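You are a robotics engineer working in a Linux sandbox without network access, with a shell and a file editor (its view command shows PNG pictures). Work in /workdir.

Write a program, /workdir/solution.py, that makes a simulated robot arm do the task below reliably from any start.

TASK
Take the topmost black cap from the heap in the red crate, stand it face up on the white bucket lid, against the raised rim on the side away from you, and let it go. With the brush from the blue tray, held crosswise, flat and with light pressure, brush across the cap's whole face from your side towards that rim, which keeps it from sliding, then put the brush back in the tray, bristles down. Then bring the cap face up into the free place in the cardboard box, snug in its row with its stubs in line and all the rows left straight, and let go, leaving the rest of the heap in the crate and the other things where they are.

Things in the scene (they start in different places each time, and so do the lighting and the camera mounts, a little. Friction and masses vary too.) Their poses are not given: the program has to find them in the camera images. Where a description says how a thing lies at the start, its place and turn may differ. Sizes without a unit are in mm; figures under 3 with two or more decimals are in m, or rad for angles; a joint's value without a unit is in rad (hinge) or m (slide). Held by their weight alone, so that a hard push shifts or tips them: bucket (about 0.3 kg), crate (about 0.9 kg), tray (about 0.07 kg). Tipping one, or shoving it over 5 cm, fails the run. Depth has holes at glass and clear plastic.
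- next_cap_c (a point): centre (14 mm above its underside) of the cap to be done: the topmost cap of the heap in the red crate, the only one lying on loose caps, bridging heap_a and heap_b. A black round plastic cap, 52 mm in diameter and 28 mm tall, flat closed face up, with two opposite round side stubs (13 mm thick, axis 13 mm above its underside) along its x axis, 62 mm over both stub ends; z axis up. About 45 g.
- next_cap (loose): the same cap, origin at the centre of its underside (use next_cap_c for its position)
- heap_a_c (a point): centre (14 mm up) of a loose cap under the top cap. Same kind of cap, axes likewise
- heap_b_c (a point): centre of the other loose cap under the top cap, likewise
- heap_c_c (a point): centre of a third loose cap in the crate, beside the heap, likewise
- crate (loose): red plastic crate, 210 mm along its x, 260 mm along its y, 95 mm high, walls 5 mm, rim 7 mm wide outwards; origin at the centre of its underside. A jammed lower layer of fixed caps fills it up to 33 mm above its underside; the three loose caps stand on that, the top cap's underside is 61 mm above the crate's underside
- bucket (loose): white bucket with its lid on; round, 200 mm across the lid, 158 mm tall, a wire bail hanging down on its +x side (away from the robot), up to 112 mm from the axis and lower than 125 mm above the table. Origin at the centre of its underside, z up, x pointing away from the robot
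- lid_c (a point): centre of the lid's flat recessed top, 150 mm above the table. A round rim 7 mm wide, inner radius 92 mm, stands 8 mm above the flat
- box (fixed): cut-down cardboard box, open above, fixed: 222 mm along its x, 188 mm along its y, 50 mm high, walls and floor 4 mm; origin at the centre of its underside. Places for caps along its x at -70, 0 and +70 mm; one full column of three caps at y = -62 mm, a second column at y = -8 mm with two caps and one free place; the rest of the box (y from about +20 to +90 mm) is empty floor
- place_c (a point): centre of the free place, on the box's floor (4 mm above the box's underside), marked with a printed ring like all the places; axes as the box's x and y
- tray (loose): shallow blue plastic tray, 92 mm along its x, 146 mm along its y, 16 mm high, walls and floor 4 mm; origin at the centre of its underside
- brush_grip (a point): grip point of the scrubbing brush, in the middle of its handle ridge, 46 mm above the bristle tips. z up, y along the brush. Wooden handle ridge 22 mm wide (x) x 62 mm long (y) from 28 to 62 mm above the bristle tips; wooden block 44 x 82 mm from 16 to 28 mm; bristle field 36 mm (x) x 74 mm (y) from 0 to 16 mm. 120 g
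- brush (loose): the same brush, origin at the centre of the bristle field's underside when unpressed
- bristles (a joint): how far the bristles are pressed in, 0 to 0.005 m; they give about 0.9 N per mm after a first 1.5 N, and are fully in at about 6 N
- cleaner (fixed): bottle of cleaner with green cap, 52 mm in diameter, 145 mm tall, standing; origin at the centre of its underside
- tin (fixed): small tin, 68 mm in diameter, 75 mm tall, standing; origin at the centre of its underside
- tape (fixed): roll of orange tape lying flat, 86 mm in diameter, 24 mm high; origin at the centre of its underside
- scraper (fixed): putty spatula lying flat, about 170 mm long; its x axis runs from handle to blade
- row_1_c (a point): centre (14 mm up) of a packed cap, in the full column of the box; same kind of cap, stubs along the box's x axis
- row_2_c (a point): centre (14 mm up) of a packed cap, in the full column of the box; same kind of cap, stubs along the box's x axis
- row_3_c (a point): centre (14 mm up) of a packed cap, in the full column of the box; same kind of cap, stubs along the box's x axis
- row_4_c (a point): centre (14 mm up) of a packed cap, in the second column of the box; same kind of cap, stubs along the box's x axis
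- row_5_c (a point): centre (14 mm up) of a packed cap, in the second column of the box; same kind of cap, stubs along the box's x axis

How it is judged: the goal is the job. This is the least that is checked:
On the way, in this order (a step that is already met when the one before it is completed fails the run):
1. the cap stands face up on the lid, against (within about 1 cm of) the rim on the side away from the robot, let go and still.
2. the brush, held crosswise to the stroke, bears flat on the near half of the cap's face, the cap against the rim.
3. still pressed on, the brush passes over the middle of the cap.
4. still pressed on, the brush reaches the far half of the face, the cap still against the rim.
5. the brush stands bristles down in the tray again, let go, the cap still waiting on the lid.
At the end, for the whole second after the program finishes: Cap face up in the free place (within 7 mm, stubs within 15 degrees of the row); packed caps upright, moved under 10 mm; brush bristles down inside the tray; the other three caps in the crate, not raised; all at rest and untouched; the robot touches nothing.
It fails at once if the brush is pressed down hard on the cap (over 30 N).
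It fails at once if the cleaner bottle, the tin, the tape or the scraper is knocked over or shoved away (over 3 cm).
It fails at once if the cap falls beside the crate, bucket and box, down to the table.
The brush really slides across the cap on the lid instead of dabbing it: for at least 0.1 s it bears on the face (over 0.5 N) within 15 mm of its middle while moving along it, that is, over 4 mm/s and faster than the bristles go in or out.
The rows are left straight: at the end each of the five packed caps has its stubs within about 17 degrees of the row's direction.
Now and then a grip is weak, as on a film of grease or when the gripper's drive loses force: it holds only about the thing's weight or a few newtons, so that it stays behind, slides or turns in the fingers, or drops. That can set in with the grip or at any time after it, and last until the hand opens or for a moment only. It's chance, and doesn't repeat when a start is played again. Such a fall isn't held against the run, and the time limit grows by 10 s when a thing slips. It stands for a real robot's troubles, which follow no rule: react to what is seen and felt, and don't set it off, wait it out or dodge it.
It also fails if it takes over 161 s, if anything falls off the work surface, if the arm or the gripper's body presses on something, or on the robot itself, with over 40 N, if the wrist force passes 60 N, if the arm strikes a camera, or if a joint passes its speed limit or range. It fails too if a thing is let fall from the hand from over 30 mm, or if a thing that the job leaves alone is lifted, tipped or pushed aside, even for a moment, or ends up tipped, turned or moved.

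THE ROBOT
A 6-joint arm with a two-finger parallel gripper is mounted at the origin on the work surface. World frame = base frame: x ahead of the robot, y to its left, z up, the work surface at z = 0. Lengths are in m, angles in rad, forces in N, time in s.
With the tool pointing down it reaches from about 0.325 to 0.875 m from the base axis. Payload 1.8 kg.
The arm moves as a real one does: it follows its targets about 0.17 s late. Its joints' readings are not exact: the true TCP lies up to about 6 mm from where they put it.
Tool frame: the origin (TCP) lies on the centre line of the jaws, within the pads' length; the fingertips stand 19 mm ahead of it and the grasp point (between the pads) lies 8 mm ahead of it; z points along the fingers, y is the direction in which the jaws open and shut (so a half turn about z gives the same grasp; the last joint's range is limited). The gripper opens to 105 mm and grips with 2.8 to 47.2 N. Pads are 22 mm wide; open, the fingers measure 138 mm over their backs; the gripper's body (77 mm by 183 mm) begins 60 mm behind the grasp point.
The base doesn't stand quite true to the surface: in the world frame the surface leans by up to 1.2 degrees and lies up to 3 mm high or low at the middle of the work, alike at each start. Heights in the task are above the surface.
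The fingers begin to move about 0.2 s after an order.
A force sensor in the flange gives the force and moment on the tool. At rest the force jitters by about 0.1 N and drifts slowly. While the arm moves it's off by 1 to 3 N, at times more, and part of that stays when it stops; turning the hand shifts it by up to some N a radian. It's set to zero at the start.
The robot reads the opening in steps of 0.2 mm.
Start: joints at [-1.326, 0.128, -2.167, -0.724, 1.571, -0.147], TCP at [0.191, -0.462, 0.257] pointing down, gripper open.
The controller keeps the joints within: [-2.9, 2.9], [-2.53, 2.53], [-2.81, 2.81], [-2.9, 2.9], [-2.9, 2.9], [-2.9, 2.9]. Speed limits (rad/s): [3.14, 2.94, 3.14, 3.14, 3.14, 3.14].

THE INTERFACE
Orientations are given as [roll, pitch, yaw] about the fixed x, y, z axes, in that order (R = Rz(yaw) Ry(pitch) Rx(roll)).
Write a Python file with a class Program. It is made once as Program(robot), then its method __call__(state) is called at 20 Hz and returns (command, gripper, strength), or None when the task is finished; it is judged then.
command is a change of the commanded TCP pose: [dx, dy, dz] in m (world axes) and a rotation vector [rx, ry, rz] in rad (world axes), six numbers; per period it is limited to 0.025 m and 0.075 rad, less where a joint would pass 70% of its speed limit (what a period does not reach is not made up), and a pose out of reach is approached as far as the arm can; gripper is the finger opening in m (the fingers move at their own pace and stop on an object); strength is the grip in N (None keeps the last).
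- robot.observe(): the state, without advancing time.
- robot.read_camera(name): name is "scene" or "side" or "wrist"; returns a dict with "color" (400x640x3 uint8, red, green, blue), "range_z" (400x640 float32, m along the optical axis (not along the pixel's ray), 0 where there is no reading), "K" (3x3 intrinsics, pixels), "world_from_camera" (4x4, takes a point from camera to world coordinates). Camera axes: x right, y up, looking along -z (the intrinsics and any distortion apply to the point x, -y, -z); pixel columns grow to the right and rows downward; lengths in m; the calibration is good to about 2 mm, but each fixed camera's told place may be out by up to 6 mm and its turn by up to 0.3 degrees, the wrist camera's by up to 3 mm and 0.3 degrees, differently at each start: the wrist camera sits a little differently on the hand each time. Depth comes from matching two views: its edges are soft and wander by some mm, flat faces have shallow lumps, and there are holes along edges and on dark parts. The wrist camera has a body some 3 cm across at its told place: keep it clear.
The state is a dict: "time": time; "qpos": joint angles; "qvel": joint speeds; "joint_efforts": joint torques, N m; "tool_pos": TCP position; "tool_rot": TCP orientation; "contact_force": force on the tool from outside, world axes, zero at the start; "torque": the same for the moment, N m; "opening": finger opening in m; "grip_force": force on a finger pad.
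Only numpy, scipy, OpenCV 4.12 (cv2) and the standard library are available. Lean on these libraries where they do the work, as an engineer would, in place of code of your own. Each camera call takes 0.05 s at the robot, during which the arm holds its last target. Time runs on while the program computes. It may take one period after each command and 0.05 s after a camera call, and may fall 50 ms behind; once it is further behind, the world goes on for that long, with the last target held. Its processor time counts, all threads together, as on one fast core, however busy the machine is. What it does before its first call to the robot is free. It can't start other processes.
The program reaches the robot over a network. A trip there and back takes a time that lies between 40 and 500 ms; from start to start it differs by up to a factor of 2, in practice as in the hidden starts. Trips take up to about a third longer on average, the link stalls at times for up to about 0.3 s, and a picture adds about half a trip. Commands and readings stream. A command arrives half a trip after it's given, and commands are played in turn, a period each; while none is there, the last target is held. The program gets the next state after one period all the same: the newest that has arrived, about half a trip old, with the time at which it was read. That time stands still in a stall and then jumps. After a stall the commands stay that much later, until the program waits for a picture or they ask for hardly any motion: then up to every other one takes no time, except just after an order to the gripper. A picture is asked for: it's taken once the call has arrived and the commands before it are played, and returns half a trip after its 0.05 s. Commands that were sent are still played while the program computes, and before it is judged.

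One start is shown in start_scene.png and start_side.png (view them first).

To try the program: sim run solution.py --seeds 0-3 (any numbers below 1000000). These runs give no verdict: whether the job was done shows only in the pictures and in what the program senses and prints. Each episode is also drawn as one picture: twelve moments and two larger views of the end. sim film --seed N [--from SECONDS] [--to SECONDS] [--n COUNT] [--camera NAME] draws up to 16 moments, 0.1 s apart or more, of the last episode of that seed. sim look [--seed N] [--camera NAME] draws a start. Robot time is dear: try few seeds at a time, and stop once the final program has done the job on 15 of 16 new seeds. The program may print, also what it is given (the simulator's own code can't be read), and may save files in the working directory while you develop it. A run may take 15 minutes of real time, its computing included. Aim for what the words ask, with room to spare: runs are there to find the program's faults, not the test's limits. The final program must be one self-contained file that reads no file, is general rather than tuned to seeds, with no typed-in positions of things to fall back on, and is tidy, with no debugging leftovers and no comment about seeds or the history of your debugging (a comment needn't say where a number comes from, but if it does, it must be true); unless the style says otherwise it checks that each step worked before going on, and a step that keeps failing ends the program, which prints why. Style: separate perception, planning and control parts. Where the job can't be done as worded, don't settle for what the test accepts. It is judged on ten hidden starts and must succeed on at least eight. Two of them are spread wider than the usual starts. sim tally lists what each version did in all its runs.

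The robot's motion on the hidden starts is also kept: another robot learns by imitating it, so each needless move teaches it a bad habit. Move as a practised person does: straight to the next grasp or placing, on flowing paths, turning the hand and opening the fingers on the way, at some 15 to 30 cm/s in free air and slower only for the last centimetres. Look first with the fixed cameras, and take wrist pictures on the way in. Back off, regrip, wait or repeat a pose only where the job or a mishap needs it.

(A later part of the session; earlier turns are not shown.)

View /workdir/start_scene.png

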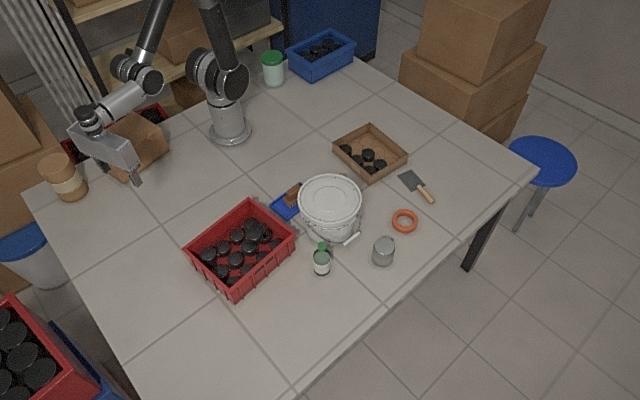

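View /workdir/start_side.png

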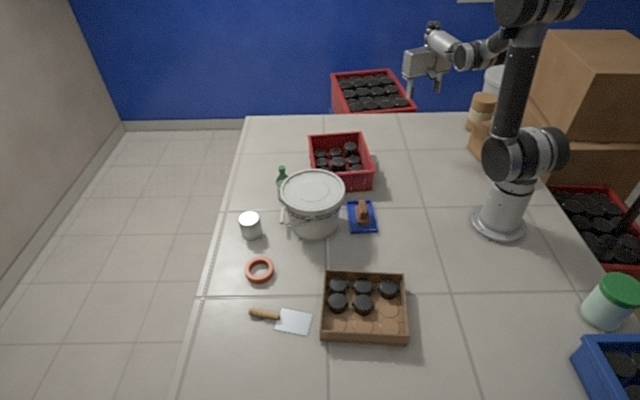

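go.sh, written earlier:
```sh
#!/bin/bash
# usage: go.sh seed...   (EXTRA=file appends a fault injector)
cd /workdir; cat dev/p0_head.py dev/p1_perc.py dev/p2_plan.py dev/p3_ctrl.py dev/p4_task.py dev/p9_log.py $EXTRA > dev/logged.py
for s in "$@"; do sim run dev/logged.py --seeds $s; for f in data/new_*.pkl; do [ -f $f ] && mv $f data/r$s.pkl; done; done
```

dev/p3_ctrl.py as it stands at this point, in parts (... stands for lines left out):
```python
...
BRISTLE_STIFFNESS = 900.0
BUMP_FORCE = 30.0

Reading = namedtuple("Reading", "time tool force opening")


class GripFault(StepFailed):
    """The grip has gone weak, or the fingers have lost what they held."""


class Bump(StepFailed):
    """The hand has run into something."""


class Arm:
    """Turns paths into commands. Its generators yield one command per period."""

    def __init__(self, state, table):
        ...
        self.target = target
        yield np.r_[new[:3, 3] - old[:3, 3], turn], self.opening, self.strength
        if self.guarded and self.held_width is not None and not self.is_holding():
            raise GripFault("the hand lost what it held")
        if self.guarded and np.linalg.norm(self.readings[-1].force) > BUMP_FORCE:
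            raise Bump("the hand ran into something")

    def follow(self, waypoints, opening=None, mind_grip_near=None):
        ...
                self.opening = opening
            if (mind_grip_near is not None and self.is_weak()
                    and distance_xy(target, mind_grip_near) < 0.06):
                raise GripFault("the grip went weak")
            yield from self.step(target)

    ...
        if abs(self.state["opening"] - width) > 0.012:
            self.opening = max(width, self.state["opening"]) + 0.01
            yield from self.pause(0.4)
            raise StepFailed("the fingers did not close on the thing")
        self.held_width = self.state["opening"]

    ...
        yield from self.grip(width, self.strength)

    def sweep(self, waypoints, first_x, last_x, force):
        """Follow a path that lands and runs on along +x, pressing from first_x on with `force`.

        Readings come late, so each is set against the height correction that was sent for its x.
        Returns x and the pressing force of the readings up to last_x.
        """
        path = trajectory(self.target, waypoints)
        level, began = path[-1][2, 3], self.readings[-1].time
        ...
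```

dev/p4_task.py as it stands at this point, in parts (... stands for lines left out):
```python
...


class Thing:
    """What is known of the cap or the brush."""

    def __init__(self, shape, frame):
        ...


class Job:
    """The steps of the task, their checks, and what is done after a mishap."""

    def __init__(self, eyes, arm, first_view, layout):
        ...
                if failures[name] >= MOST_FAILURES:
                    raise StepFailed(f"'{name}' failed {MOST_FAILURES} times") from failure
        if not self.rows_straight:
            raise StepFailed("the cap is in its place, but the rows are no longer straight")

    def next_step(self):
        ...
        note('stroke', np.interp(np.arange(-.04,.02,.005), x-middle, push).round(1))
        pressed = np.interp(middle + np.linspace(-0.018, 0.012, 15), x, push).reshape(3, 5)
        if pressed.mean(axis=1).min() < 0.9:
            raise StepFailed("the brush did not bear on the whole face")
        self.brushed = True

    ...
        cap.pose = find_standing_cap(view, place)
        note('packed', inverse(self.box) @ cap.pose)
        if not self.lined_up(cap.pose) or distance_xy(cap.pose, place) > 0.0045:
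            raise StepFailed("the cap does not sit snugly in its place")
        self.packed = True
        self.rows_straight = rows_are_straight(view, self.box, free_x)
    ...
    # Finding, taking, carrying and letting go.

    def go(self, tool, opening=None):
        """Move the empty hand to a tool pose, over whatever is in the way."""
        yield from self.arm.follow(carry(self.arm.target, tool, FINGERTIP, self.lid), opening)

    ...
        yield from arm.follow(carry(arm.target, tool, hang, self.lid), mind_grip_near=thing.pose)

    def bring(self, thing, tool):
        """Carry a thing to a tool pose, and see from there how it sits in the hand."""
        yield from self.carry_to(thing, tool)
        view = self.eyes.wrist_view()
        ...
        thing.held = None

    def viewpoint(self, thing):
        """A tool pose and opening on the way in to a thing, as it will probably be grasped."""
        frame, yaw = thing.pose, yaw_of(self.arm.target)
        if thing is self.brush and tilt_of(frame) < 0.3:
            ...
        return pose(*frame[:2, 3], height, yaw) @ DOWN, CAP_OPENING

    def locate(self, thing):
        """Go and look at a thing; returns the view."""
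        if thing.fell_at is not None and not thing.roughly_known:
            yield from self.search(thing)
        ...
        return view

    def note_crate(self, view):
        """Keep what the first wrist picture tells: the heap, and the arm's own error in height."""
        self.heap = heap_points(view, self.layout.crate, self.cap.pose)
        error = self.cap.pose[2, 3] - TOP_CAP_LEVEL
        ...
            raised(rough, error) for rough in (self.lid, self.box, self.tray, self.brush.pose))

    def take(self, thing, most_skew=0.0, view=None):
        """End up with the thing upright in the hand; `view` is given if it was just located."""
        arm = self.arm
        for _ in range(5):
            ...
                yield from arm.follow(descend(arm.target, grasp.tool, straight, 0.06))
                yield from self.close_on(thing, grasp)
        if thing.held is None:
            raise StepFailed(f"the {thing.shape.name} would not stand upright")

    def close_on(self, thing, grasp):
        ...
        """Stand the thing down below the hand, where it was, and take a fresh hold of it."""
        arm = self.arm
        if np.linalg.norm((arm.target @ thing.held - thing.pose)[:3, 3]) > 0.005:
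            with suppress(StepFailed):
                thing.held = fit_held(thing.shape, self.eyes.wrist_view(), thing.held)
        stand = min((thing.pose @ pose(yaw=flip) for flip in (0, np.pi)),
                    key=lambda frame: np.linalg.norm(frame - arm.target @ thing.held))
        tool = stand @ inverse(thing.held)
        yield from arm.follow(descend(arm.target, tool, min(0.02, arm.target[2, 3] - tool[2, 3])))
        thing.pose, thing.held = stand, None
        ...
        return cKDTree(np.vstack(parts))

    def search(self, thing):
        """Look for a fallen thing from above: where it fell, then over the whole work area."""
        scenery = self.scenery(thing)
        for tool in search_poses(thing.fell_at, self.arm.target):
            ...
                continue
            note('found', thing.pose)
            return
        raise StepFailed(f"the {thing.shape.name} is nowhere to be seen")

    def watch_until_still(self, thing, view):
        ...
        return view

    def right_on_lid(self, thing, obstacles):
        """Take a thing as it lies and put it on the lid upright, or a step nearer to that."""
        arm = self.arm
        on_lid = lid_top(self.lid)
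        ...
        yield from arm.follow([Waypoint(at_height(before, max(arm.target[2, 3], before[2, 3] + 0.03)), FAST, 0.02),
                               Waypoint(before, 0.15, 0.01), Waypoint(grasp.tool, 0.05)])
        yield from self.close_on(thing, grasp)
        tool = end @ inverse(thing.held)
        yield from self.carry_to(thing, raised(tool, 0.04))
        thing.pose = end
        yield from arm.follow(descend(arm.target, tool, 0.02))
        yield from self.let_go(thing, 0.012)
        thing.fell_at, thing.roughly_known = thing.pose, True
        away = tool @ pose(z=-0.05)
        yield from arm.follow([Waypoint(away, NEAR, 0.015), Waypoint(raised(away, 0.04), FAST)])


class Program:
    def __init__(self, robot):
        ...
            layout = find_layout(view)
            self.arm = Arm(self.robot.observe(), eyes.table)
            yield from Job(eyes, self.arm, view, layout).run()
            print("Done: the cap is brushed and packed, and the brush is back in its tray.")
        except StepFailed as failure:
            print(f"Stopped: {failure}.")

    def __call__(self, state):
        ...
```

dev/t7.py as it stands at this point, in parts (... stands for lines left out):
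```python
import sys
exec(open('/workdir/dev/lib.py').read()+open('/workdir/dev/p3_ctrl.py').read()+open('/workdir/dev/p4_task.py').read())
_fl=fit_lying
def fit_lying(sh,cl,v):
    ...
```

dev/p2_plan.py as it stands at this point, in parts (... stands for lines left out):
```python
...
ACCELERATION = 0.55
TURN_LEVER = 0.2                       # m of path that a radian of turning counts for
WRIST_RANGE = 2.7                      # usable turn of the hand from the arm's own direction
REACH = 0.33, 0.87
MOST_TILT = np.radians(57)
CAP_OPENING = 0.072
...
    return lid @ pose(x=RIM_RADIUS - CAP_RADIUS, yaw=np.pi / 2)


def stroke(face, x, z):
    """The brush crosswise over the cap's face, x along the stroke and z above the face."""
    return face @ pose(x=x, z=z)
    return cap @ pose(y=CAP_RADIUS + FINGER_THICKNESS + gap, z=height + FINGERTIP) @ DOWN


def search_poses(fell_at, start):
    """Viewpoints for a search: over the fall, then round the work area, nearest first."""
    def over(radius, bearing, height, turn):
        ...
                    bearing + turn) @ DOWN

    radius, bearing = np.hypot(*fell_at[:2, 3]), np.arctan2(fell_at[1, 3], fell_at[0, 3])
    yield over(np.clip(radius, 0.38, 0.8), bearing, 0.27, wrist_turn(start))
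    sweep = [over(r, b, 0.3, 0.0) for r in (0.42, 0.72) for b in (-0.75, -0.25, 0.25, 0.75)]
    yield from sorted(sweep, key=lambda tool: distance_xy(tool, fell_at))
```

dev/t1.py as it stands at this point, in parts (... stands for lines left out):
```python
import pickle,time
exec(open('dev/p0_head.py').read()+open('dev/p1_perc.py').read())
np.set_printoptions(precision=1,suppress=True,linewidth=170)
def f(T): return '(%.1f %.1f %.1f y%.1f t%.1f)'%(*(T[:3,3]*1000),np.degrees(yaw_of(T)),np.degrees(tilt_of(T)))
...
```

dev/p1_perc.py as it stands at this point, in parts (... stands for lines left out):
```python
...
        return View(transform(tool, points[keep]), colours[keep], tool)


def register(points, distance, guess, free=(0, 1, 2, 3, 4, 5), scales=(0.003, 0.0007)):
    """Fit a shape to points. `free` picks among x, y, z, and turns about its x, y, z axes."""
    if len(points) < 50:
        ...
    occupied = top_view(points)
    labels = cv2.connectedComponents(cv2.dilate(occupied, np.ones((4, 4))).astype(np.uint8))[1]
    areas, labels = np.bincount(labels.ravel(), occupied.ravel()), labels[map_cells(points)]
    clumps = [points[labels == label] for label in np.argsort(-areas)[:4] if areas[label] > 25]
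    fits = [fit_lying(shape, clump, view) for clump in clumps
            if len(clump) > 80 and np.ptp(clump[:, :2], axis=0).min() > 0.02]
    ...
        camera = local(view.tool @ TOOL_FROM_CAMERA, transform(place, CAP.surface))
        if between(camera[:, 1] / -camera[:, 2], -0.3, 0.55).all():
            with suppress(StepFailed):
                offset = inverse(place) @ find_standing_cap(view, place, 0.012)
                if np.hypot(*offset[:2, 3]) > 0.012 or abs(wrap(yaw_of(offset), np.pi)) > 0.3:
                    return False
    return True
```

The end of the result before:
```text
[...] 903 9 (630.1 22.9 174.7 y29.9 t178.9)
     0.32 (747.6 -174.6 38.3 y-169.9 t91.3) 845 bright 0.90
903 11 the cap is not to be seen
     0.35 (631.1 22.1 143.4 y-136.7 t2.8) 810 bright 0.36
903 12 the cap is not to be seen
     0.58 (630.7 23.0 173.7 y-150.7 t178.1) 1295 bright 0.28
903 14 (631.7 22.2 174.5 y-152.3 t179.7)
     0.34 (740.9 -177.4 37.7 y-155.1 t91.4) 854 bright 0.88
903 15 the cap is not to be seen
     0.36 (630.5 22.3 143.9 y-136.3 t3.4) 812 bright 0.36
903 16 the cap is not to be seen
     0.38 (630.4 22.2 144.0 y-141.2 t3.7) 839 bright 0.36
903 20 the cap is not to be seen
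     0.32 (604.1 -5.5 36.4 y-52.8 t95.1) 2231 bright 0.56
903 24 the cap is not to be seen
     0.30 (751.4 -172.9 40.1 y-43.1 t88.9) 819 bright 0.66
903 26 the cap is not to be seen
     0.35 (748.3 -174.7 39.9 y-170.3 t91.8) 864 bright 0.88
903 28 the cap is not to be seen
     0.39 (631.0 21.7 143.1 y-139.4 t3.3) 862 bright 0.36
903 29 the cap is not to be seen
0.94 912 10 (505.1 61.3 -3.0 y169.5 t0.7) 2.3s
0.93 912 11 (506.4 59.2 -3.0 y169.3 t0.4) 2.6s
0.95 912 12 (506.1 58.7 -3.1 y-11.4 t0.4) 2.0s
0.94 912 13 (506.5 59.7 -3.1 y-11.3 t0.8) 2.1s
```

```bash
cd /workdir; cat > dev/p3_ctrl.py <<'E'
# ----------------------------------------------------------------------------- control

GRIP_FORCE = 20.0
BUMP_FORCE = 25.0
BRISTLE_STIFFNESS = 900.0

Reading = namedtuple("Reading", "time tool force opening")


class GripFault(StepFailed):
    """The grip has gone weak, or the fingers have lost what they held."""


class Bump(StepFailed):
    """The hand has run into something."""


class Arm:
    """Turns paths into commands. Its generators yield one command per period."""

    def __init__(self, state, table):
        self.table = table
        self.readings = deque(maxlen=400)
        self.update(state)
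        self.target, self.opening = self.tool, state["opening"]
        self.held_width = None
        self.guarded = True

    def update(self, state):
        roll, pitch, yaw = state["tool_rot"]
        self.state = state
        self.tool = inverse(self.table) @ pose(*state["tool_pos"], yaw, pitch, roll)
        if not self.readings or state["time"] > self.readings[-1].time:
            force = np.asarray(state["contact_force"]) @ self.table[:3, :3]
            self.readings.append(Reading(state["time"], self.tool, force, state["opening"]))

    def is_holding(self):
        return self.held_width is not None and self.state["opening"] > self.held_width - 0.013

    def is_weak(self):
        return self.held_width is not None and self.state["grip_force"] < 0.3 * GRIP_FORCE

    def is_near_target(self, tool, distance, angle):
        offset = inverse(self.target) @ tool
        return (np.linalg.norm(offset[:3, 3]) < distance
                and Rotation.from_matrix(offset[:3, :3]).magnitude() < angle)

    def last_held_at(self):
        return next((reading.tool for reading in reversed(self.readings)
                     if reading.opening > self.held_width - 0.002), self.tool)

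    def step(self, target):
        old, new = self.table @ self.target, self.table @ target
        turn = Rotation.from_matrix(new[:3, :3] @ old[:3, :3].T).as_rotvec()
        self.target = target
        yield np.r_[new[:3, 3] - old[:3, 3], turn], self.opening, GRIP_FORCE
        if self.guarded:
            if self.held_width is not None and not self.is_holding():
                raise GripFault("the hand lost what it held")
            earlier = self.readings[-min(15, len(self.readings))]
            if np.linalg.norm(self.readings[-1].force - earlier.force) > BUMP_FORCE:
                self.readings.clear()
                self.update(self.state)
                raise Bump("the hand ran into something")

    def follow(self, waypoints, opening=None, opening_above=None, mind_grip_near=None):
        """Follow a path, and set the fingers to `opening` half way, or once above a given height.

        The path is given up if the grip goes weak while the hand is over `mind_grip_near`.
        """
        path = trajectory(self.target, waypoints)
        for count, target in enumerate(path):
            due = count >= len(path) // 2 if opening_above is None else target[2, 3] > opening_above
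            if opening is not None and due:
                self.opening = opening
            if (mind_grip_near is not None and self.is_weak()
                    and distance_xy(target, mind_grip_near) < 0.06):
                raise GripFault("the grip went weak")
            yield from self.step(target)

    def pause(self, seconds):
        for _ in range(round(seconds / PERIOD)):
            yield from self.step(self.target)

    def wait_for(self, condition, seconds):
        for _ in range(round(seconds / PERIOD)):
            if condition():
                return True
            yield from self.step(self.target)
        return False

    def halt(self, back_off=False):
        """Come to rest with the readings caught up; if the arm fell short, go on from there."""
        def at_rest():
            return (self.is_near_target(self.tool, 0.006, 0.04)
                    and np.abs(self.state["qvel"]).max() < 0.05)

        self.guarded = False
        if back_off:
            yield from self.follow([Waypoint(raised(self.tool, 0.03), FAST)])
        if not (yield from self.wait_for(at_rest, 2.0)):
            self.target = self.tool
        self.guarded = True

    def grip(self, width):
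        """Close the fingers, and check that they stop on something of that width."""
        self.opening = 0.0
        yield from self.pause(0.3)
        yield from self.wait_for(lambda: self.state["opening"] < width + 0.003, 1.5)
        yield from self.wait_for(lambda: self.state["grip_force"] > 0.5 * GRIP_FORCE, 0.25)
        if abs(self.state["opening"] - width) > 0.012:
            self.opening = max(width, self.state["opening"]) + 0.01
            yield from self.pause(0.4)
            raise StepFailed("the fingers did not close on the thing")
        self.held_width = self.state["opening"]

    def release(self, clearance):
        yield from self.pause(0.15)
        self.held_width, self.opening = None, self.held_width + clearance
        yield from self.pause(0.3)

    def sweep(self, waypoints, first_x, last_x, force):
        """Follow a path that lands and runs on along +x, pressing from first_x on with `force`.

        Readings come late, so each is set against the height correction that was sent for its x.
        Returns x and the pressing force of the readings up to last_x.
        """
        path = trajectory(self.target, waypoints)
        level, began = path[-1][2, 3], self.readings[-1].time
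        sent_x, sent_shift, shift = [], [], 0.0

        def felt():
            x, z, push = np.transpose([(r.tool[0, 3], r.tool[2, 3], r.force[2])
                                       for r in self.readings if r.time >= began])
            in_air = z >= min(level + 0.005, z.max())
            return x, push - np.median(push[in_air][-12:])

        for target in path:
            x, push = felt()
            if sent_x and x[-1] > first_x:
                then = np.interp(x[-3:].mean(), sent_x, sent_shift)
                wanted = then + 0.6 * (push[-3:].mean() - force) / BRISTLE_STIFFNESS
                shift += np.clip(np.clip(wanted, -0.003, 0.003) - shift, -0.0002, 0.0002)
            sent_x.append(target[0, 3])
            sent_shift.append(shift)
            yield from self.step(raised(target, shift))
        yield from self.wait_for(lambda: self.tool[0, 3] > last_x, 1.5)
        return felt()


E
cat > dev/p4_task.py <<'E'
# -------------------------------------------------------------------------------- task

PRESS_DEPTH, PRESS_FORCE = 0.0015, 2.4     # light, or the bristles' drag would tip the bucket
STROKE_START, STROKE_END = -0.025, 0.022   # the brush's middle, from the cap's
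MOST_FAILURES = 6


class Thing:
    """What is known of the cap or the brush."""

    def __init__(self, shape, frame):
        self.shape = shape
        self.pose = frame          # where it was last seen or stood, or is to be stood in a mishap
        self.held = None           # its pose in the tool frame, while it is in the hand
        self.grasp = None          # the same as planned, and the width between the pads
        self.lost_at = None        # where it left the hand, until it has been found again
        self.any_way_up = False    # it may not be standing upright


class Job:
    """The steps of the task, their checks, and what is done after a mishap."""

    def __init__(self, eyes, arm, first_view, layout):
        self.eyes, self.arm, self.first_view, self.layout = eyes, arm, first_view, layout
        self.cap, self.brush = Thing(CAP, layout.cap), Thing(BRUSH, layout.brush)
        self.lid, self.box, self.tray = layout.lid, layout.box, layout.tray
        self.brush_home = self.heap = None
        self.cap_at_rim = self.brushed = self.packed = self.rows_straight = False
        self.brush_away = self.brush_unchecked = False

    def run(self):
        failures, mishap = Counter(), None
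        while not self.packed:
            step = self.next_step()
            try:
                if mishap:
                    yield from self.recover(mishap)
                    mishap = None
                yield from step()
            except StepFailed as failure:
                mishap, name = failure, step.__name__.replace("_", " ")
                self.report(f"'{name}' was interrupted: {failure}")
                failures[name] += 1
                if failures[name] >= MOST_FAILURES:
                    raise StepFailed(f"'{name}' keeps failing: {failure}") from failure
        if not self.rows_straight:
            raise StepFailed("the cap is in its place, but the rows are no longer straight")

    def next_step(self):
        if self.cap_at_rim and not self.brushed:
            return self.brush_the_cap
        if self.brush_away:
            return self.put_brush_back
        return self.pack_the_cap if self.brushed else self.stand_cap_on_lid

    def report(self, text):
        print(f"{self.arm.state['time']:5.1f} s: {text}.")

    # The steps.

    def stand_cap_on_lid(self):
        arm, cap = self.arm, self.cap
        yield from self.take(cap, most_skew=0.5)

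        def by_rim(x, z):
            return placing(pose(x=x, z=z) @ rim_spot(self.lid), cap.held, yaw_of(arm.target))

        view = yield from self.bring(cap, by_rim(-0.035, 0.04))
        self.lid = fit_lid(view, self.lid)
        cap.pose = rim_spot(self.lid)
        yield from arm.follow([Waypoint(by_rim(-0.014, 0.008), NEAR, 0.003),
                               Waypoint(by_rim(-0.001, 0.0012), SLOW),
                               Waypoint(by_rim(0.0, 0.0), 0.01)])
        yield from self.let_go(cap, 0.014)
        self.cap_at_rim = True

    def brush_the_cap(self):
        arm, cap, brush = self.arm, self.cap, self.brush
        yield from self.take(brush)

        def over_face(x, z):
            foot = self.lid @ pose(*local(self.lid, cap.pose[:3, 3]))
            return placing(foot @ pose(x=x, z=CAP_HEIGHT + z), brush.held, yaw_of(arm.target))

        view = yield from self.bring(brush, over_face(-0.08, 0.016))
        brush.pose = spare_spot(self.lid)
        if arm.is_weak():
            raise GripFault("the grip went weak")
        self.check_cap_at_rim(view)

        middle = over_face(0.0, 0.0)[0, 3]
        x, push = yield from arm.sweep([Waypoint(over_face(STROKE_START - 0.019, 0.007), NEAR),
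                                        Waypoint(over_face(STROKE_START, -PRESS_DEPTH), SLOW),
                                        Waypoint(over_face(STROKE_END, -PRESS_DEPTH), 0.025)],
                                       middle + STROKE_START, middle + 0.013, PRESS_FORCE)
        thirds = np.interp(middle + np.linspace(-0.02, 0.013, 15), x, push).reshape(3, 5).mean(1)
        self.report("brushed with {:.1f} N near, {:.1f} N midway, {:.1f} N far".format(*thirds))
        if thirds.min() < 0.9:
            raise StepFailed("the brush did not bear on the whole face")
        self.brushed = True

    def put_brush_back(self):
        arm, brush = self.arm, self.brush
        if brush.held is None:
            view = yield from self.locate(brush)
            self.follow_tray(view)
            if stands_in_tray(brush.pose, self.tray):
                self.brush_away = False
                return
            yield from self.take(brush, view=view)
        tool = placing(self.brush_home, brush.held, yaw_of(arm.target), bucket_wall(self.lid))
        self.follow_tray((yield from self.bring(brush, raised(tool, 0.06))))
        brush.pose = self.brush_home
        tool = placing(self.brush_home, brush.held, yaw_of(arm.target))
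        yield from arm.follow(descend(arm.target, tool, 0.03))
        yield from self.let_go(brush, 0.018)
        self.brush_away, self.brush_unchecked = False, True

    def pack_the_cap(self):
        """The free place has no room for fingers: stand the cap beside it and push it in."""
        cap, free_x = self.cap, self.layout.free_x
        view = None
        if cap.held is None:
            view = yield from self.locate(cap)
            if distance_xy(cap.pose, self.box) < 0.1 and cap.pose[2, 3] < BOX_HEIGHT:
                with suppress(StepFailed):
                    self.box = fit_box(view, self.box, free_x)
        if cap.held is not None or not lined_up(cap.pose, packing_spot(self.box, free_x)):
            yield from self.take(cap, most_skew=0.1, view=view)
            yield from self.stand_cap_in_box()
        yield from self.push_cap_home()
        self.check_cap_packed(self.eyes.wrist_view())

    def stand_cap_in_box(self):
        arm, cap, free_x = self.arm, self.cap, self.layout.free_x
        off_walls = pose(x=-0.08 * free_x, y=0.003)
        spot = packing_spot(self.box, free_x, PUSH_LENGTH)
        view = yield from self.bring(cap, placing(raised(spot @ off_walls, 0.09), cap.held, 0.0))
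        self.box = fit_box(view, self.box, free_x)
        cap.pose = packing_spot(self.box, free_x, PUSH_LENGTH)
        tool, above = (placing(spot, cap.held, yaw_of(arm.target))
                       for spot in (cap.pose, cap.pose @ off_walls))
        yield from arm.follow([Waypoint(raised(above, 0.06), FAST, 0.015),
                               Waypoint(raised(above, 0.02), NEAR, 0.005),
                               Waypoint(raised(tool, 0.004), 0.05), Waypoint(tool, 0.02)])
        yield from self.let_go(cap, 0.0055)

    def push_cap_home(self):
        arm, place = self.arm, packing_spot(self.box, self.layout.free_x)
        path, over_caps = push_path(arm.target, self.cap.pose, place)
        yield from arm.follow(path, opening=0.0, opening_above=over_caps)
        yield from arm.pause(0.1)
        self.cap.pose = place
        back = place[:3, 1] * 0.01
        yield from arm.follow([Waypoint(pose(*back) @ raised(arm.target, 0.003), NEAR, 0.008),
                               Waypoint(pose(*1.5 * back) @ raised(arm.target, 0.08), FAST)])

    # The checks.

    def check_cap_at_rim(self, view):
        self.cap_at_rim = False
        self.cap.pose = find_standing_cap(view, self.cap.pose)
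        self.lid = fit_lid(view, self.lid)
        offset = inverse(self.lid) @ self.cap.pose
        gap = RIM_RADIUS - CAP_RADIUS - np.hypot(*offset[:2, 3])
        self.report(f"the cap stands {1000 * max(gap, 0):.1f} mm from the rim")
        if gap > 0.006 or offset[0, 3] < 0.058 or tilt_of(offset) > 0.07:
            raise StepFailed("the cap does not stand against the far rim")
        self.cap_at_rim = True

    def check_brush_in_tray(self):
        self.brush_unchecked = False
        for name in ("side", "scene"):
            if match_ridge(self.eyes.fixed_view([name]), self.brush_home)[0] > 0.25:
                self.report("the brush stands in the tray")
                return
        self.brush_away, self.brush.lost_at = True, self.brush_home
        raise StepFailed("the brush is not seen standing in the tray")

    def check_cap_packed(self, view):
        free_x = self.layout.free_x
        self.box = fit_box(view, self.box, free_x)
        place = packing_spot(self.box, free_x)
        self.cap.pose = find_standing_cap(view, place)
        miss = distance_xy(self.cap.pose, place)
        turn = abs(wrap(yaw_of(self.cap.pose) - yaw_of(place), np.pi))
        self.report(f"the cap is {1000 * miss:.1f} mm and {np.degrees(turn):.0f} deg off its row")
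        if miss > 0.005 or not lined_up(self.cap.pose, place):
            raise StepFailed("the cap does not sit snugly in its place")
        self.packed, self.rows_straight = True, rows_are_straight(view, self.box, free_x)

    # Finding, taking, carrying and letting go.

    def look(self):
        """A wrist picture at the end of a move, which also shows whether the arm got there."""
        view = self.eyes.wrist_view()
        if not self.arm.is_near_target(view.tool, 0.025, 0.25):
            yield from self.arm.halt()
        return view

    def go(self, tool, opening):
        """Move the empty hand to a tool pose, over whatever is in the way."""
        yield from self.arm.follow(carry(self.arm.target, tool, FINGERTIP, self.lid), opening)

    def carry_path(self, thing, tool):
        hang = max(frame[2, 3] - transform(frame @ thing.held, thing.shape.surface)[:, 2].min()
                   for frame in (self.arm.target, tool))
        return carry(self.arm.target, tool, hang, self.lid)

    def bring(self, thing, tool):
        """Carry a thing to a tool pose, and see from there how it sits in the hand."""
        yield from self.arm.follow(self.carry_path(thing, tool), mind_grip_near=thing.pose)
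        view = yield from self.look()
        thing.held = fit_held(thing.shape, view, thing.held)
        note('held', DOWN @ thing.held)
        return view

    def let_go(self, thing, clearance):
        yield from self.arm.release(clearance)
        thing.held = None

    def viewpoint(self, thing):
        """A tool pose and opening on the way in to a thing, as it will probably be grasped."""
        frame, start = thing.pose, self.arm.target
        if thing is self.brush and tilt_of(frame) < 0.3:
            wall = bucket_wall(self.lid)
            home = frame if self.brush_home is None else self.brush_home
            with suppress(NoRoom):
                tool, _, opening = brush_grasp(frame, wall, start, home, wall)
                return at_height(tool, max(0.19, tool[2, 3] + 0.06)), opening
        yaw = yaw_of(start)
        if thing is self.cap and self.cap_at_rim:
            yaw += wrap(yaw_of(frame) - yaw, np.pi)
        top = transform(frame, thing.shape.surface)[:, 2].max()
        by_bucket = distance_xy(frame, self.lid) < BUCKET_RADIUS + 0.07
        height = max(top + 0.055, 0.19 if by_bucket else 0.17)
        return pose(*frame[:2, 3], height, yaw) @ DOWN, CAP_OPENING

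    def locate(self, thing):
        """Go and look at a thing; returns the view."""
        if thing.lost_at is not None:
            yield from self.search(thing)
        yield from self.go(*self.viewpoint(thing))
        if self.brush_unchecked:
            self.check_brush_in_tray()
        view = yield from self.look()
        if not thing.any_way_up:
            try:
                thing.pose = find_standing(thing.shape, view, thing.pose)
            except StepFailed:
                thing.any_way_up = True
        if thing.any_way_up:
            view = self.watch_until_still(thing, view)
        note('located', thing.shape.name, thing.pose)
        if self.heap is None:
            self.remember_crate(view)
        if thing is self.brush and self.brush_home is None:
            self.brush_home = thing.pose
            with suppress(StepFailed):
                self.tray = fit_tray(view, self.tray)
        return view

    def remember_crate(self, view):
        """Keep what the first wrist picture tells: the heap, and the arm's own error in height."""
        self.heap = heap_points(view, self.layout.crate, self.cap.pose)
        error = np.clip(self.cap.pose[2, 3] - TOP_CAP_LEVEL, -0.008, 0.008)
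        self.lid, self.box, self.tray, self.brush.pose = (
            raised(rough, error) for rough in (self.lid, self.box, self.tray, self.brush.pose))

    def follow_tray(self, view):
        """If the tray has been nudged, the brush's place moves with it."""
        with suppress(StepFailed):
            tray = fit_tray(view, self.tray)
            if distance_xy(tray, self.tray) > 0.005:
                self.brush_home, self.tray = tray @ inverse(self.tray) @ self.brush_home, tray

    def take(self, thing, most_skew=0.0, view=None):
        """End up with the thing upright in the hand; `view` is given if it was just located."""
        arm = self.arm
        for _ in range(5):
            if thing.held is not None:
                return
            if view is None:
                view = yield from self.locate(thing)
            wall = bucket_wall(self.lid)
            obstacles = np.vstack([obstacles_around(thing.shape, view, thing.pose), wall])
            grasp = None
            if tilt_of(thing.pose) < 0.5:
                with suppress(NoRoom):
                    grasp = (cap_grasp(thing.pose, obstacles, arm.target, most_skew)
                             if thing is self.cap else
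                             brush_grasp(thing.pose, obstacles, arm.target, self.brush_home, wall))
            if grasp is None:
                yield from self.right_on_lid(thing, obstacles)
                view = None
            else:
                note('grasp', grasp.tool, grasp.opening, hand_clearance(obstacles, grasp.tool, grasp.opening))
                arm.opening = grasp.opening
                straight = 0.03 if thing is self.cap else 0.08
                yield from arm.follow(descend(arm.target, grasp.tool, straight, 0.06))
                yield from self.close_on(thing, grasp.tool, grasp.width)
        if thing.held is None:
            raise StepFailed(f"the {thing.shape.name} would not stand upright")

    def close_on(self, thing, tool, width):
        if thing is self.brush:
            self.brush_away = True
        else:
            self.cap_at_rim = False
        yield from self.arm.grip(width)
        thing.grasp = inverse(tool) @ thing.pose, width
        thing.held, thing.any_way_up = inverse(self.arm.tool) @ thing.pose, False

    # Mishaps.

    def recover(self, mishap):
        """Stop, find out what is still in the hand, and grip it anew if the grip is weak."""
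        arm = self.arm
        yield from arm.halt(back_off=isinstance(mishap, Bump))
        for thing in (self.cap, self.brush):
            if thing.held is None:
                continue
            if not arm.is_holding():
                parted = arm.last_held_at() @ thing.held
                note('parted', parted, thing.pose)
                if thing.shape.shift(parted, thing.pose) > 0.035:
                    thing.lost_at = parted
                thing.any_way_up = tilt_of(parted) > 0.3
                thing.held = arm.held_width = None
            elif tilt_of(arm.target @ thing.held) > 0.5 or tilt_of(DOWN @ thing.held) > 0.7:
                yield from self.stand_back(thing)
                thing.any_way_up = True
                yield from arm.follow(withdraw(arm.target))
            elif arm.is_weak() and distance_xy(arm.target, thing.pose) < 0.12:
                yield from self.stand_back(thing)
                hold, width = thing.grasp
                yield from arm.follow([Waypoint(thing.pose @ inverse(hold), SLOW)])
                yield from arm.wait_for(lambda: arm.state["opening"] > width + 0.006, 1.5)
                yield from self.close_on(thing, arm.target, width)

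    def stand_back(self, thing):
        """Put the thing down where it last was, and let go."""
        arm = self.arm
        if thing.shape.shift(arm.target @ thing.held, thing.pose) > 0.005:
            with suppress(StepFailed):
                thing.held = fit_held(thing.shape, self.eyes.wrist_view(), thing.held)
        thing.pose = same_way_round(thing.pose, arm.target @ thing.held)
        tool = thing.pose @ inverse(thing.held)
        if distance_xy(arm.target, tool) > 0.012:
            path = self.carry_path(thing, raised(tool, 0.012)) + [Waypoint(tool, SLOW)]
        else:
            path = descend(arm.target, tool, 0.012)
        yield from arm.follow(path)
        yield from self.let_go(thing, 0.012)

    def scenery(self, thing):
        """A search tree of everything but the thing itself, in the wrist camera's heights."""
        points = thinned(self.first_view.points[self.first_view.points[:, 2] > 0.006], 40000)
        start = self.layout.cap if thing is self.cap else self.layout.brush
        points = points[thing.shape.distance(local(start, points)) > 0.01]
        parts = [points + (0, 0, self.lid[2, 3] - LID_LEVEL), lid_top(self.lid)]
        if self.heap is not None:
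            parts.append(self.heap)
        if thing is self.brush:
            parts.append(transform(self.cap.pose, CAP.surface))
        return cKDTree(np.vstack(parts))

    def search(self, thing):
        """Look for a fallen thing from above: where it fell, then over the whole work area."""
        scenery = self.scenery(thing)
        for tool in search_poses(thing.lost_at, self.arm.target):
            yield from self.go(tool, 0.1)
            view = yield from self.look()
            with suppress(StepFailed):
                thing.pose = find_fallen(thing.shape, view, scenery)
                thing.lost_at, thing.any_way_up = None, True
                self.report(f"found the fallen {thing.shape.name}")
                return
        raise StepFailed(f"the {thing.shape.name} is nowhere to be seen")

    def watch_until_still(self, thing, view):
        """Find a thing that lies any way up close by, and that may still be rolling."""
        scenery = self.scenery(thing)
        thing.lost_at = thing.pose
        for _ in range(8):
            before, thing.pose = thing.pose, find_fallen(thing.shape, view, scenery, thing.pose)
            if thing.shape.shift(before, thing.pose) < 0.006:
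                break
            view = self.eyes.wrist_view()
        thing.lost_at, thing.any_way_up = None, tilt_of(thing.pose) > 0.1
        return view

    def right_on_lid(self, thing, obstacles):
        """Take a thing as it lies and put it on the lid upright, or a step nearer to that."""
        arm, on_lid = self.arm, lid_top(self.lid)
        if thing is self.brush:
            on_lid = np.vstack([on_lid, transform(self.cap.pose, CAP.surface)])
        grasp, end = righting_move(thing.shape, thing.pose, obstacles, arm.target, self.lid, on_lid)
        self.report(f"the {thing.shape.name} lies at {np.degrees(tilt_of(thing.pose)):.0f} deg "
                    "and is to be laid on the lid for a new grip")
        note('righting', grasp.tool, grasp.width, end, end @ inverse(thing.pose) @ grasp.tool)
        arm.opening = grasp.opening
        before = grasp.tool @ pose(z=-0.035)
        above = at_height(before, max(arm.target[2, 3], before[2, 3] + 0.03))
        yield from arm.follow([Waypoint(above, FAST, 0.02), Waypoint(before, 0.15, 0.01),
                               Waypoint(grasp.tool, 0.05)])
        yield from self.close_on(thing, grasp.tool, grasp.width)
        try:
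            tool = end @ inverse(thing.held)
            yield from arm.follow(self.carry_path(thing, raised(tool, 0.04)),
                                  mind_grip_near=thing.pose)
            thing.pose = end
            yield from arm.follow(descend(arm.target, tool, 0.02))
            yield from self.let_go(thing, 0.012)
        finally:
            thing.any_way_up = True
        yield from arm.follow(withdraw(arm.target))


class Program:
    def __init__(self, robot):
        self.robot = robot
        self.arm = None
        self.commands = self.run()

    def run(self):
        try:
            eyes = Eyes(self.robot)
            view, layout = survey(eyes)
            self.arm = Arm(self.robot.observe(), eyes.table)
            yield from Job(eyes, self.arm, view, layout).run()
            print("Done: the cap is brushed and packed, and the brush is back in its tray.")
        except StepFailed as failure:
            print(f"Stopped: {failure}.")

    def __call__(self, state):
        if self.arm:
            self.arm.update(state)
        return next(self.commands, None)
E
python3 - <<'E'
s=open('dev/p4_task.py').read()
s=s.replace('''        try:
            tool = end @ inverse(thing.held)
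            yield from arm.follow(self.carry_path(thing, raised(tool, 0.04)),
                                  mind_grip_near=thing.pose)
            thing.pose = end
            yield from arm.follow(descend(arm.target, tool, 0.02))
            yield from self.let_go(thing, 0.012)
        finally:
            thing.any_way_up = True
''','''        thing.any_way_up = True
        tool = end @ inverse(thing.held)
        yield from arm.follow(self.carry_path(thing, raised(tool, 0.04)), mind_grip_near=thing.pose)
        thing.pose = end
        yield from arm.follow(descend(arm.target, tool, 0.02))
        yield from self.let_go(thing, 0.012)
''')
s=s.replace('''                thing.any_way_up = tilt_of(parted) > 0.3
''','').replace('''            elif tilt_of(arm.target @ thing.held) > 0.5 or tilt_of(DOWN @ thing.held) > 0.7:
                yield from self.stand_back(thing)
                thing.any_way_up = True
''','''            elif thing.any_way_up:
                yield from self.stand_back(thing)
''')
open('dev/p4_task.py','w').write(s)

s=open('dev/p2_plan.py').read()
s=s.replace("REACH = 0.33, 0.87","REACH = 0.30, 0.88")
a=s.index("def stroke(");b=s.index("def search_poses")
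s=s[:a]+'''def packing_spot(box, free_x, short=0.0):
    """The cap snug in the free place, or `short` of it on the empty side."""
    return box @ pose(free_x, OPEN_COLUMN_Y - 0.0015 + short, FLOOR)


def lined_up(cap, place):
    """Whether a straight push takes the cap into its place."""
    offset = inverse(place) @ cap
    x, y, z = offset[:3, 3]
    return (abs(x) < 0.005 and between(y, -0.005, PUSH_LENGTH + 0.006) and abs(z) < 0.005
            and tilt_of(offset) < 0.1 and abs(wrap(yaw_of(offset), np.pi)) < 0.22)


def push_path(start, cap, place):
    """Over the cap, down behind it and on to its place, pushing with the shut fingers' back.

    Also returns the tool height above which the fingers can shut.
    """
    def behind(x, y, tips):
        spot = place @ pose(x, y + CAP_RADIUS + FINGER_THICKNESS, tips + FINGERTIP)
        return placing(spot, DOWN, yaw_of(start))

    x, y, _ = local(place, cap[:3, 3])
    over = behind(x, y + 0.006, CAP_HEIGHT + 0.013)
    rise = [Waypoint(at_height(start, over[2, 3]), NEAR, 0.008)] if start[2, 3] < over[2, 3] else []
    return rise + [Waypoint(over, 0.15, 0.006), Waypoint(behind(x, y + 0.006, 0.009), NEAR, 0.003),
                   Waypoint(behind(x, 0.0, 0.009), SLOW)], over[2, 3] - 0.006


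def stands_in_tray(brush, tray):
    inside = local(tray, transform(brush, BRUSH.surface))
    return tilt_of(brush) < 0.1 and in_rectangle(*inside[:, :2].T, TRAY_HALF - 0.002).all()


def withdraw(tool):
    """Back along the fingers, then up."""
    away = tool @ pose(z=-0.05)
    return [Waypoint(away, NEAR, 0.015), Waypoint(raised(away, 0.04), FAST)]


'''+s[b:]
s=s.replace('''    yield over(np.clip(radius, 0.38, 0.8), bearing, 0.27, wrist_turn(start))
''','''    radius, turn = np.clip(radius, 0.38, 0.8), wrist_turn(start)
    yield over(radius, bearing, 0.27, turn)
    yield over(radius, bearing, 0.22, turn - np.copysign(1.2, turn))
''').replace("fell_at","lost_at")
open('dev/p2_plan.py','w').write(s)

s=open('dev/p1_perc.py').read()
s=s.replace("if areas[label] > 25]","if areas[label] > 12]")
s=s.replace('''            with suppress(StepFailed):
                offset = inverse(place) @ find_standing_cap(view, place, 0.012)
                if np.hypot(*offset[:2, 3]) > 0.012 or abs(wrap(yaw_of(offset), np.pi)) > 0.3:
                    return False
''','''            try:
                offset = inverse(place) @ find_standing_cap(view, place, 0.012)
            except StepFailed:
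                return False
            if np.hypot(*offset[:2, 3]) > 0.012 or abs(wrap(yaw_of(offset), np.pi)) > 0.3:
                return False
''')
s=s.replace('''def register(''','''def survey(eyes):
    """The fixed cameras' view and the layout in it, with a second look if need be."""
    with suppress(StepFailed):
        view = eyes.fixed_view()
        return view, find_layout(view)
    view = eyes.fixed_view()
    return view, find_layout(view)


def register(''')
open('dev/p1_perc.py','w').write(s)
E
sed -i 's/note_crate/remember_crate/g' dev/t7.py; python3 dev/t7.py "[(907,[3,4,5])]"
python3 - <<'E'
exec(open('/workdir/dev/lib.py').read())
for s in (0,2,4,6,9,10,912):
    r=Replay(s);v=r.view(r.n-1);b=fit_box(v,raised(r.layout.box,-.004),r.layout.free_x);print(s,rows_are_straight(v,b,r.layout.free_x))
E
dev/go.sh 20 21 22 23
```

```text
907 3 the cap is not to be seen
     0.55 (504.6 -233.8 56.8 y46.1 t178.9) 330 bright 0.23
907 4 (503.4 -235.4 57.2 y46.5 t178.9)
     0.57 (502.7 -235.1 56.6 y46.0 t176.6) 610 bright 0.19
907 5 (502.3 -236.2 57.3 y44.9 t179.6)
0 True
2 False
4 False
6 False
9 True
10 False
912 False
seed 20: ran (46.45 s, 1.36 s of it while the program computed)
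  peaks (forces smoothed over 0.04 s; joint_speed as a share of its limit): {'wrist_N': 4.15, 'joint_speed': 0.42}
  printed:
    3.8 located cap (625.5 -264.5 54.4 y7.6 t1.0)
    3.8 grasp (625.8 -265.0 86.4 y7.6 t1.0) 0.0720 0.0114
    10.6 held (-1.1 -0.1 -33.3 y0.3 t0.1)
    15.0 located brush (420.5 51.2 0.5 y2.4 t0.4)
    15.0 grasp (420.8 51.1 54.5 y92.4 t0.4) 0.0460 0.0228
    20.3 held (0.4 -1.1 -54.3 y-90.6 t0.4)
     20.3 s: the cap stands 1.1 mm from the rim.
     24.7 s: brushed with 2.7 N near, 2.8 N midway, 2.8 N far.
    27.1 held (0.4 -0.8 -54.2 y-90.2 t0.4)
     31.8 s: the brush stands in the tray.
    31.8 located cap (767.2 67.8 143.1 y-90.2 t0.5)
    31.8 grasp (767.5 67.9 175.1 y89.8 t0.5) 0.0720 0.0047
    38.0 held (-0.1 0.1 -32.5 y-179.9 t0.2)
     43.9 s: the cap is 0.4 mm and 3 deg off its row.
    Stopped: the cap is in its place, but the rows are no longer straight.
seed 20 drawn, picture: /workdir/pics/film_31_20.png
1 run
seed 21: ran (58.91 s, 3.82 s of it while the program computed)
  peaks (forces smoothed over 0.04 s; joint_speed as a share of its limit): {'wrist_N': 25.92, 'joint_speed': 0.37}
  printed:
    3.7 located cap (549.2 -225.8 54.2 y-71.3 t0.6)
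    3.7 grasp (549.4 -226.0 86.2 y-71.3 t0.6) 0.0720 0.0149
    8.8 held (-0.7 -0.3 -33.6 y-0.2 t0.5)
    13.2 located brush (453.2 -20.3 -1.8 y7.5 t0.6)
    13.2 grasp (453.7 -20.6 52.2 y-82.5 t0.6) 0.0460 0.0236
    18.5 held (0.1 1.1 -54.7 y89.2 t0.0)
     18.5 s: the cap stands 1.3 mm from the rim.
     23.0 s: brushed with 2.7 N near, 2.8 N midway, 2.7 N far.
    25.2 held (0.3 0.5 -54.7 y91.9 t0.2)
     29.9 s: the brush stands in the tray.
    29.9 located cap (713.6 106.6 141.6 y-90.6 t0.6)
    29.9 grasp (713.9 106.5 173.6 y-90.6 t0.6) 0.0720 0.0041
    36.7 held (1.1 -0.2 -33.3 y0.9 t0.2)
     42.6 s: the cap is 2.2 mm and 62 deg off its row.
     42.6 s: 'pack the cap' was interrupted: the cap does not sit snugly in its place.
    44.7 located cap (412.8 390.4 -4.2 y-4.8 t0.7)
     47.5 s: 'pack the cap' was interrupted: the hand ran into something.
    49.9 located cap (417.4 375.1 13.6 y-178.2 t43.5)
     49.9 s: 'pack the cap' was interrupted: there is no room to turn the cap upright.
    52.7 located cap (417.2 375.0 13.7 y-179.0 t43.6)
     52.7 s: 'pack the cap' was interrupted: there is no room to turn the cap upright.
    54.3 located cap (417.2 375.1 13.7 y-176.8 t43.7)
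     54.3 s: 'pack the cap' was interrupted: there is no room to turn the cap upright.
    55.8 located cap (417.5 375.1 13.7 y1.4 t43.2)
     55.8 s: 'pack the cap' was interrupted: there is no room to turn the cap upright.
    Stopped: 'pack the cap' keeps failing: there is no room to turn the cap upright.
seed 21 drawn, picture: /workdir/pics/film_32_21.png
1 run
seed 22: ran (44.67 s, 1.43 s of it while the program computed)
  peaks (forces smoothed over 0.04 s; joint_speed as a share of its limit): {'wrist_N': 8.74, 'joint_speed': 0.42}
  printed:
    3.2 located cap (508.5 -233.6 58.4 y27.1 t0.4)
    3.2 grasp (508.5 -233.8 90.4 y-152.9 t0.4) 0.0720 0.0114
    9.5 held (1.6 0.0 -34.3 y-179.6 t0.2)
    13.8 located brush (450.4 33.0 2.1 y6.1 t0.0)
    13.8 grasp (450.4 33.0 56.1 y-83.9 t0.0) 0.0460 0.0228
    18.9 held (0.5 1.8 -54.7 y89.6 t0.4)
     18.9 s: the cap stands 1.0 mm from the rim.
     23.0 s: brushed with 2.5 N near, 2.8 N midway, 2.8 N far.
    25.4 held (0.6 1.5 -54.6 y89.3 t0.3)
     30.0 s: the brush stands in the tray.
    30.0 located cap (765.4 -97.7 146.5 y-90.9 t0.4)
    30.0 grasp (765.6 -97.7 178.5 y-90.9 t0.4) 0.0720 0.0040
    36.4 held (-1.1 -0.1 -33.3 y1.4 t0.3)
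     42.2 s: the cap is 1.5 mm and 7 deg off its row.
    Stopped: the cap is in its place, but the rows are no longer straight.
seed 22 drawn, picture: /workdir/pics/film_33_22.png
1 run
seed 23: ran (62.85 s, 1.68 s of it while the program computed)
  peaks (forces smoothed over 0.04 s; joint_speed as a share of its limit): {'wrist_N': 9.62, 'joint_speed': 0.41}
  printed:
    3.5 located cap (481.6 -228.3 58.0 y54.9 t0.5)
    3.5 grasp (481.6 -228.6 90.0 y-125.1 t0.5) 0.0720 0.0132
    9.5 held (0.7 -0.1 -34.2 y179.1 t0.3)
    14.1 located brush (504.6 31.7 1.7 y-5.9 t0.6)
    14.1 grasp (505.2 31.6 55.7 y-5.9 t0.6) 0.0860 0.0211
    19.5 held (1.5 2.2 -54.7 y-0.0 t0.1)
     19.5 s: the cap stands 0.8 mm from the rim.
     23.9 s: brushed with 2.6 N near, 3.2 N midway, 3.1 N far.
    26.1 held (1.5 2.3 -54.6 y-0.2 t0.1)
     31.0 s: the brush stands in the tray.
    31.0 located cap (765.2 26.9 145.8 y-91.1 t0.5)
    31.0 grasp (765.3 26.6 177.8 y-91.1 t0.5) 0.0720 0.0046
    37.9 held (1.5 -0.2 -33.2 y0.9 t0.3)
     43.8 s: the cap is 2.4 mm and 64 deg off its row.
     43.8 s: 'pack the cap' was interrupted: the cap does not sit snugly in its place.
    45.8 located cap (489.9 403.9 -0.3 y10.4 t0.5)
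     49.3 s: the cap is 2.6 mm and 64 deg off its row.
     49.3 s: 'pack the cap' was interrupted: the cap does not sit snugly in its place.
    51.3 located cap (489.5 404.1 -0.3 y8.8 t0.7)
     54.7 s: the cap is 2.2 mm and 64 deg off its row.
     54.7 s: 'pack the cap' was interrupted: the cap does not sit snugly in its place.
    56.7 located cap (489.0 404.4 -0.2 y8.2 t0.7)
     60.2 s: the cap is 1.0 mm and 0 deg off its row.
    Done: the cap is brushed and packed, and the brush is back in its tray.
seed 23 drawn, picture: /workdir/pics/film_34_23.png
1 run
```

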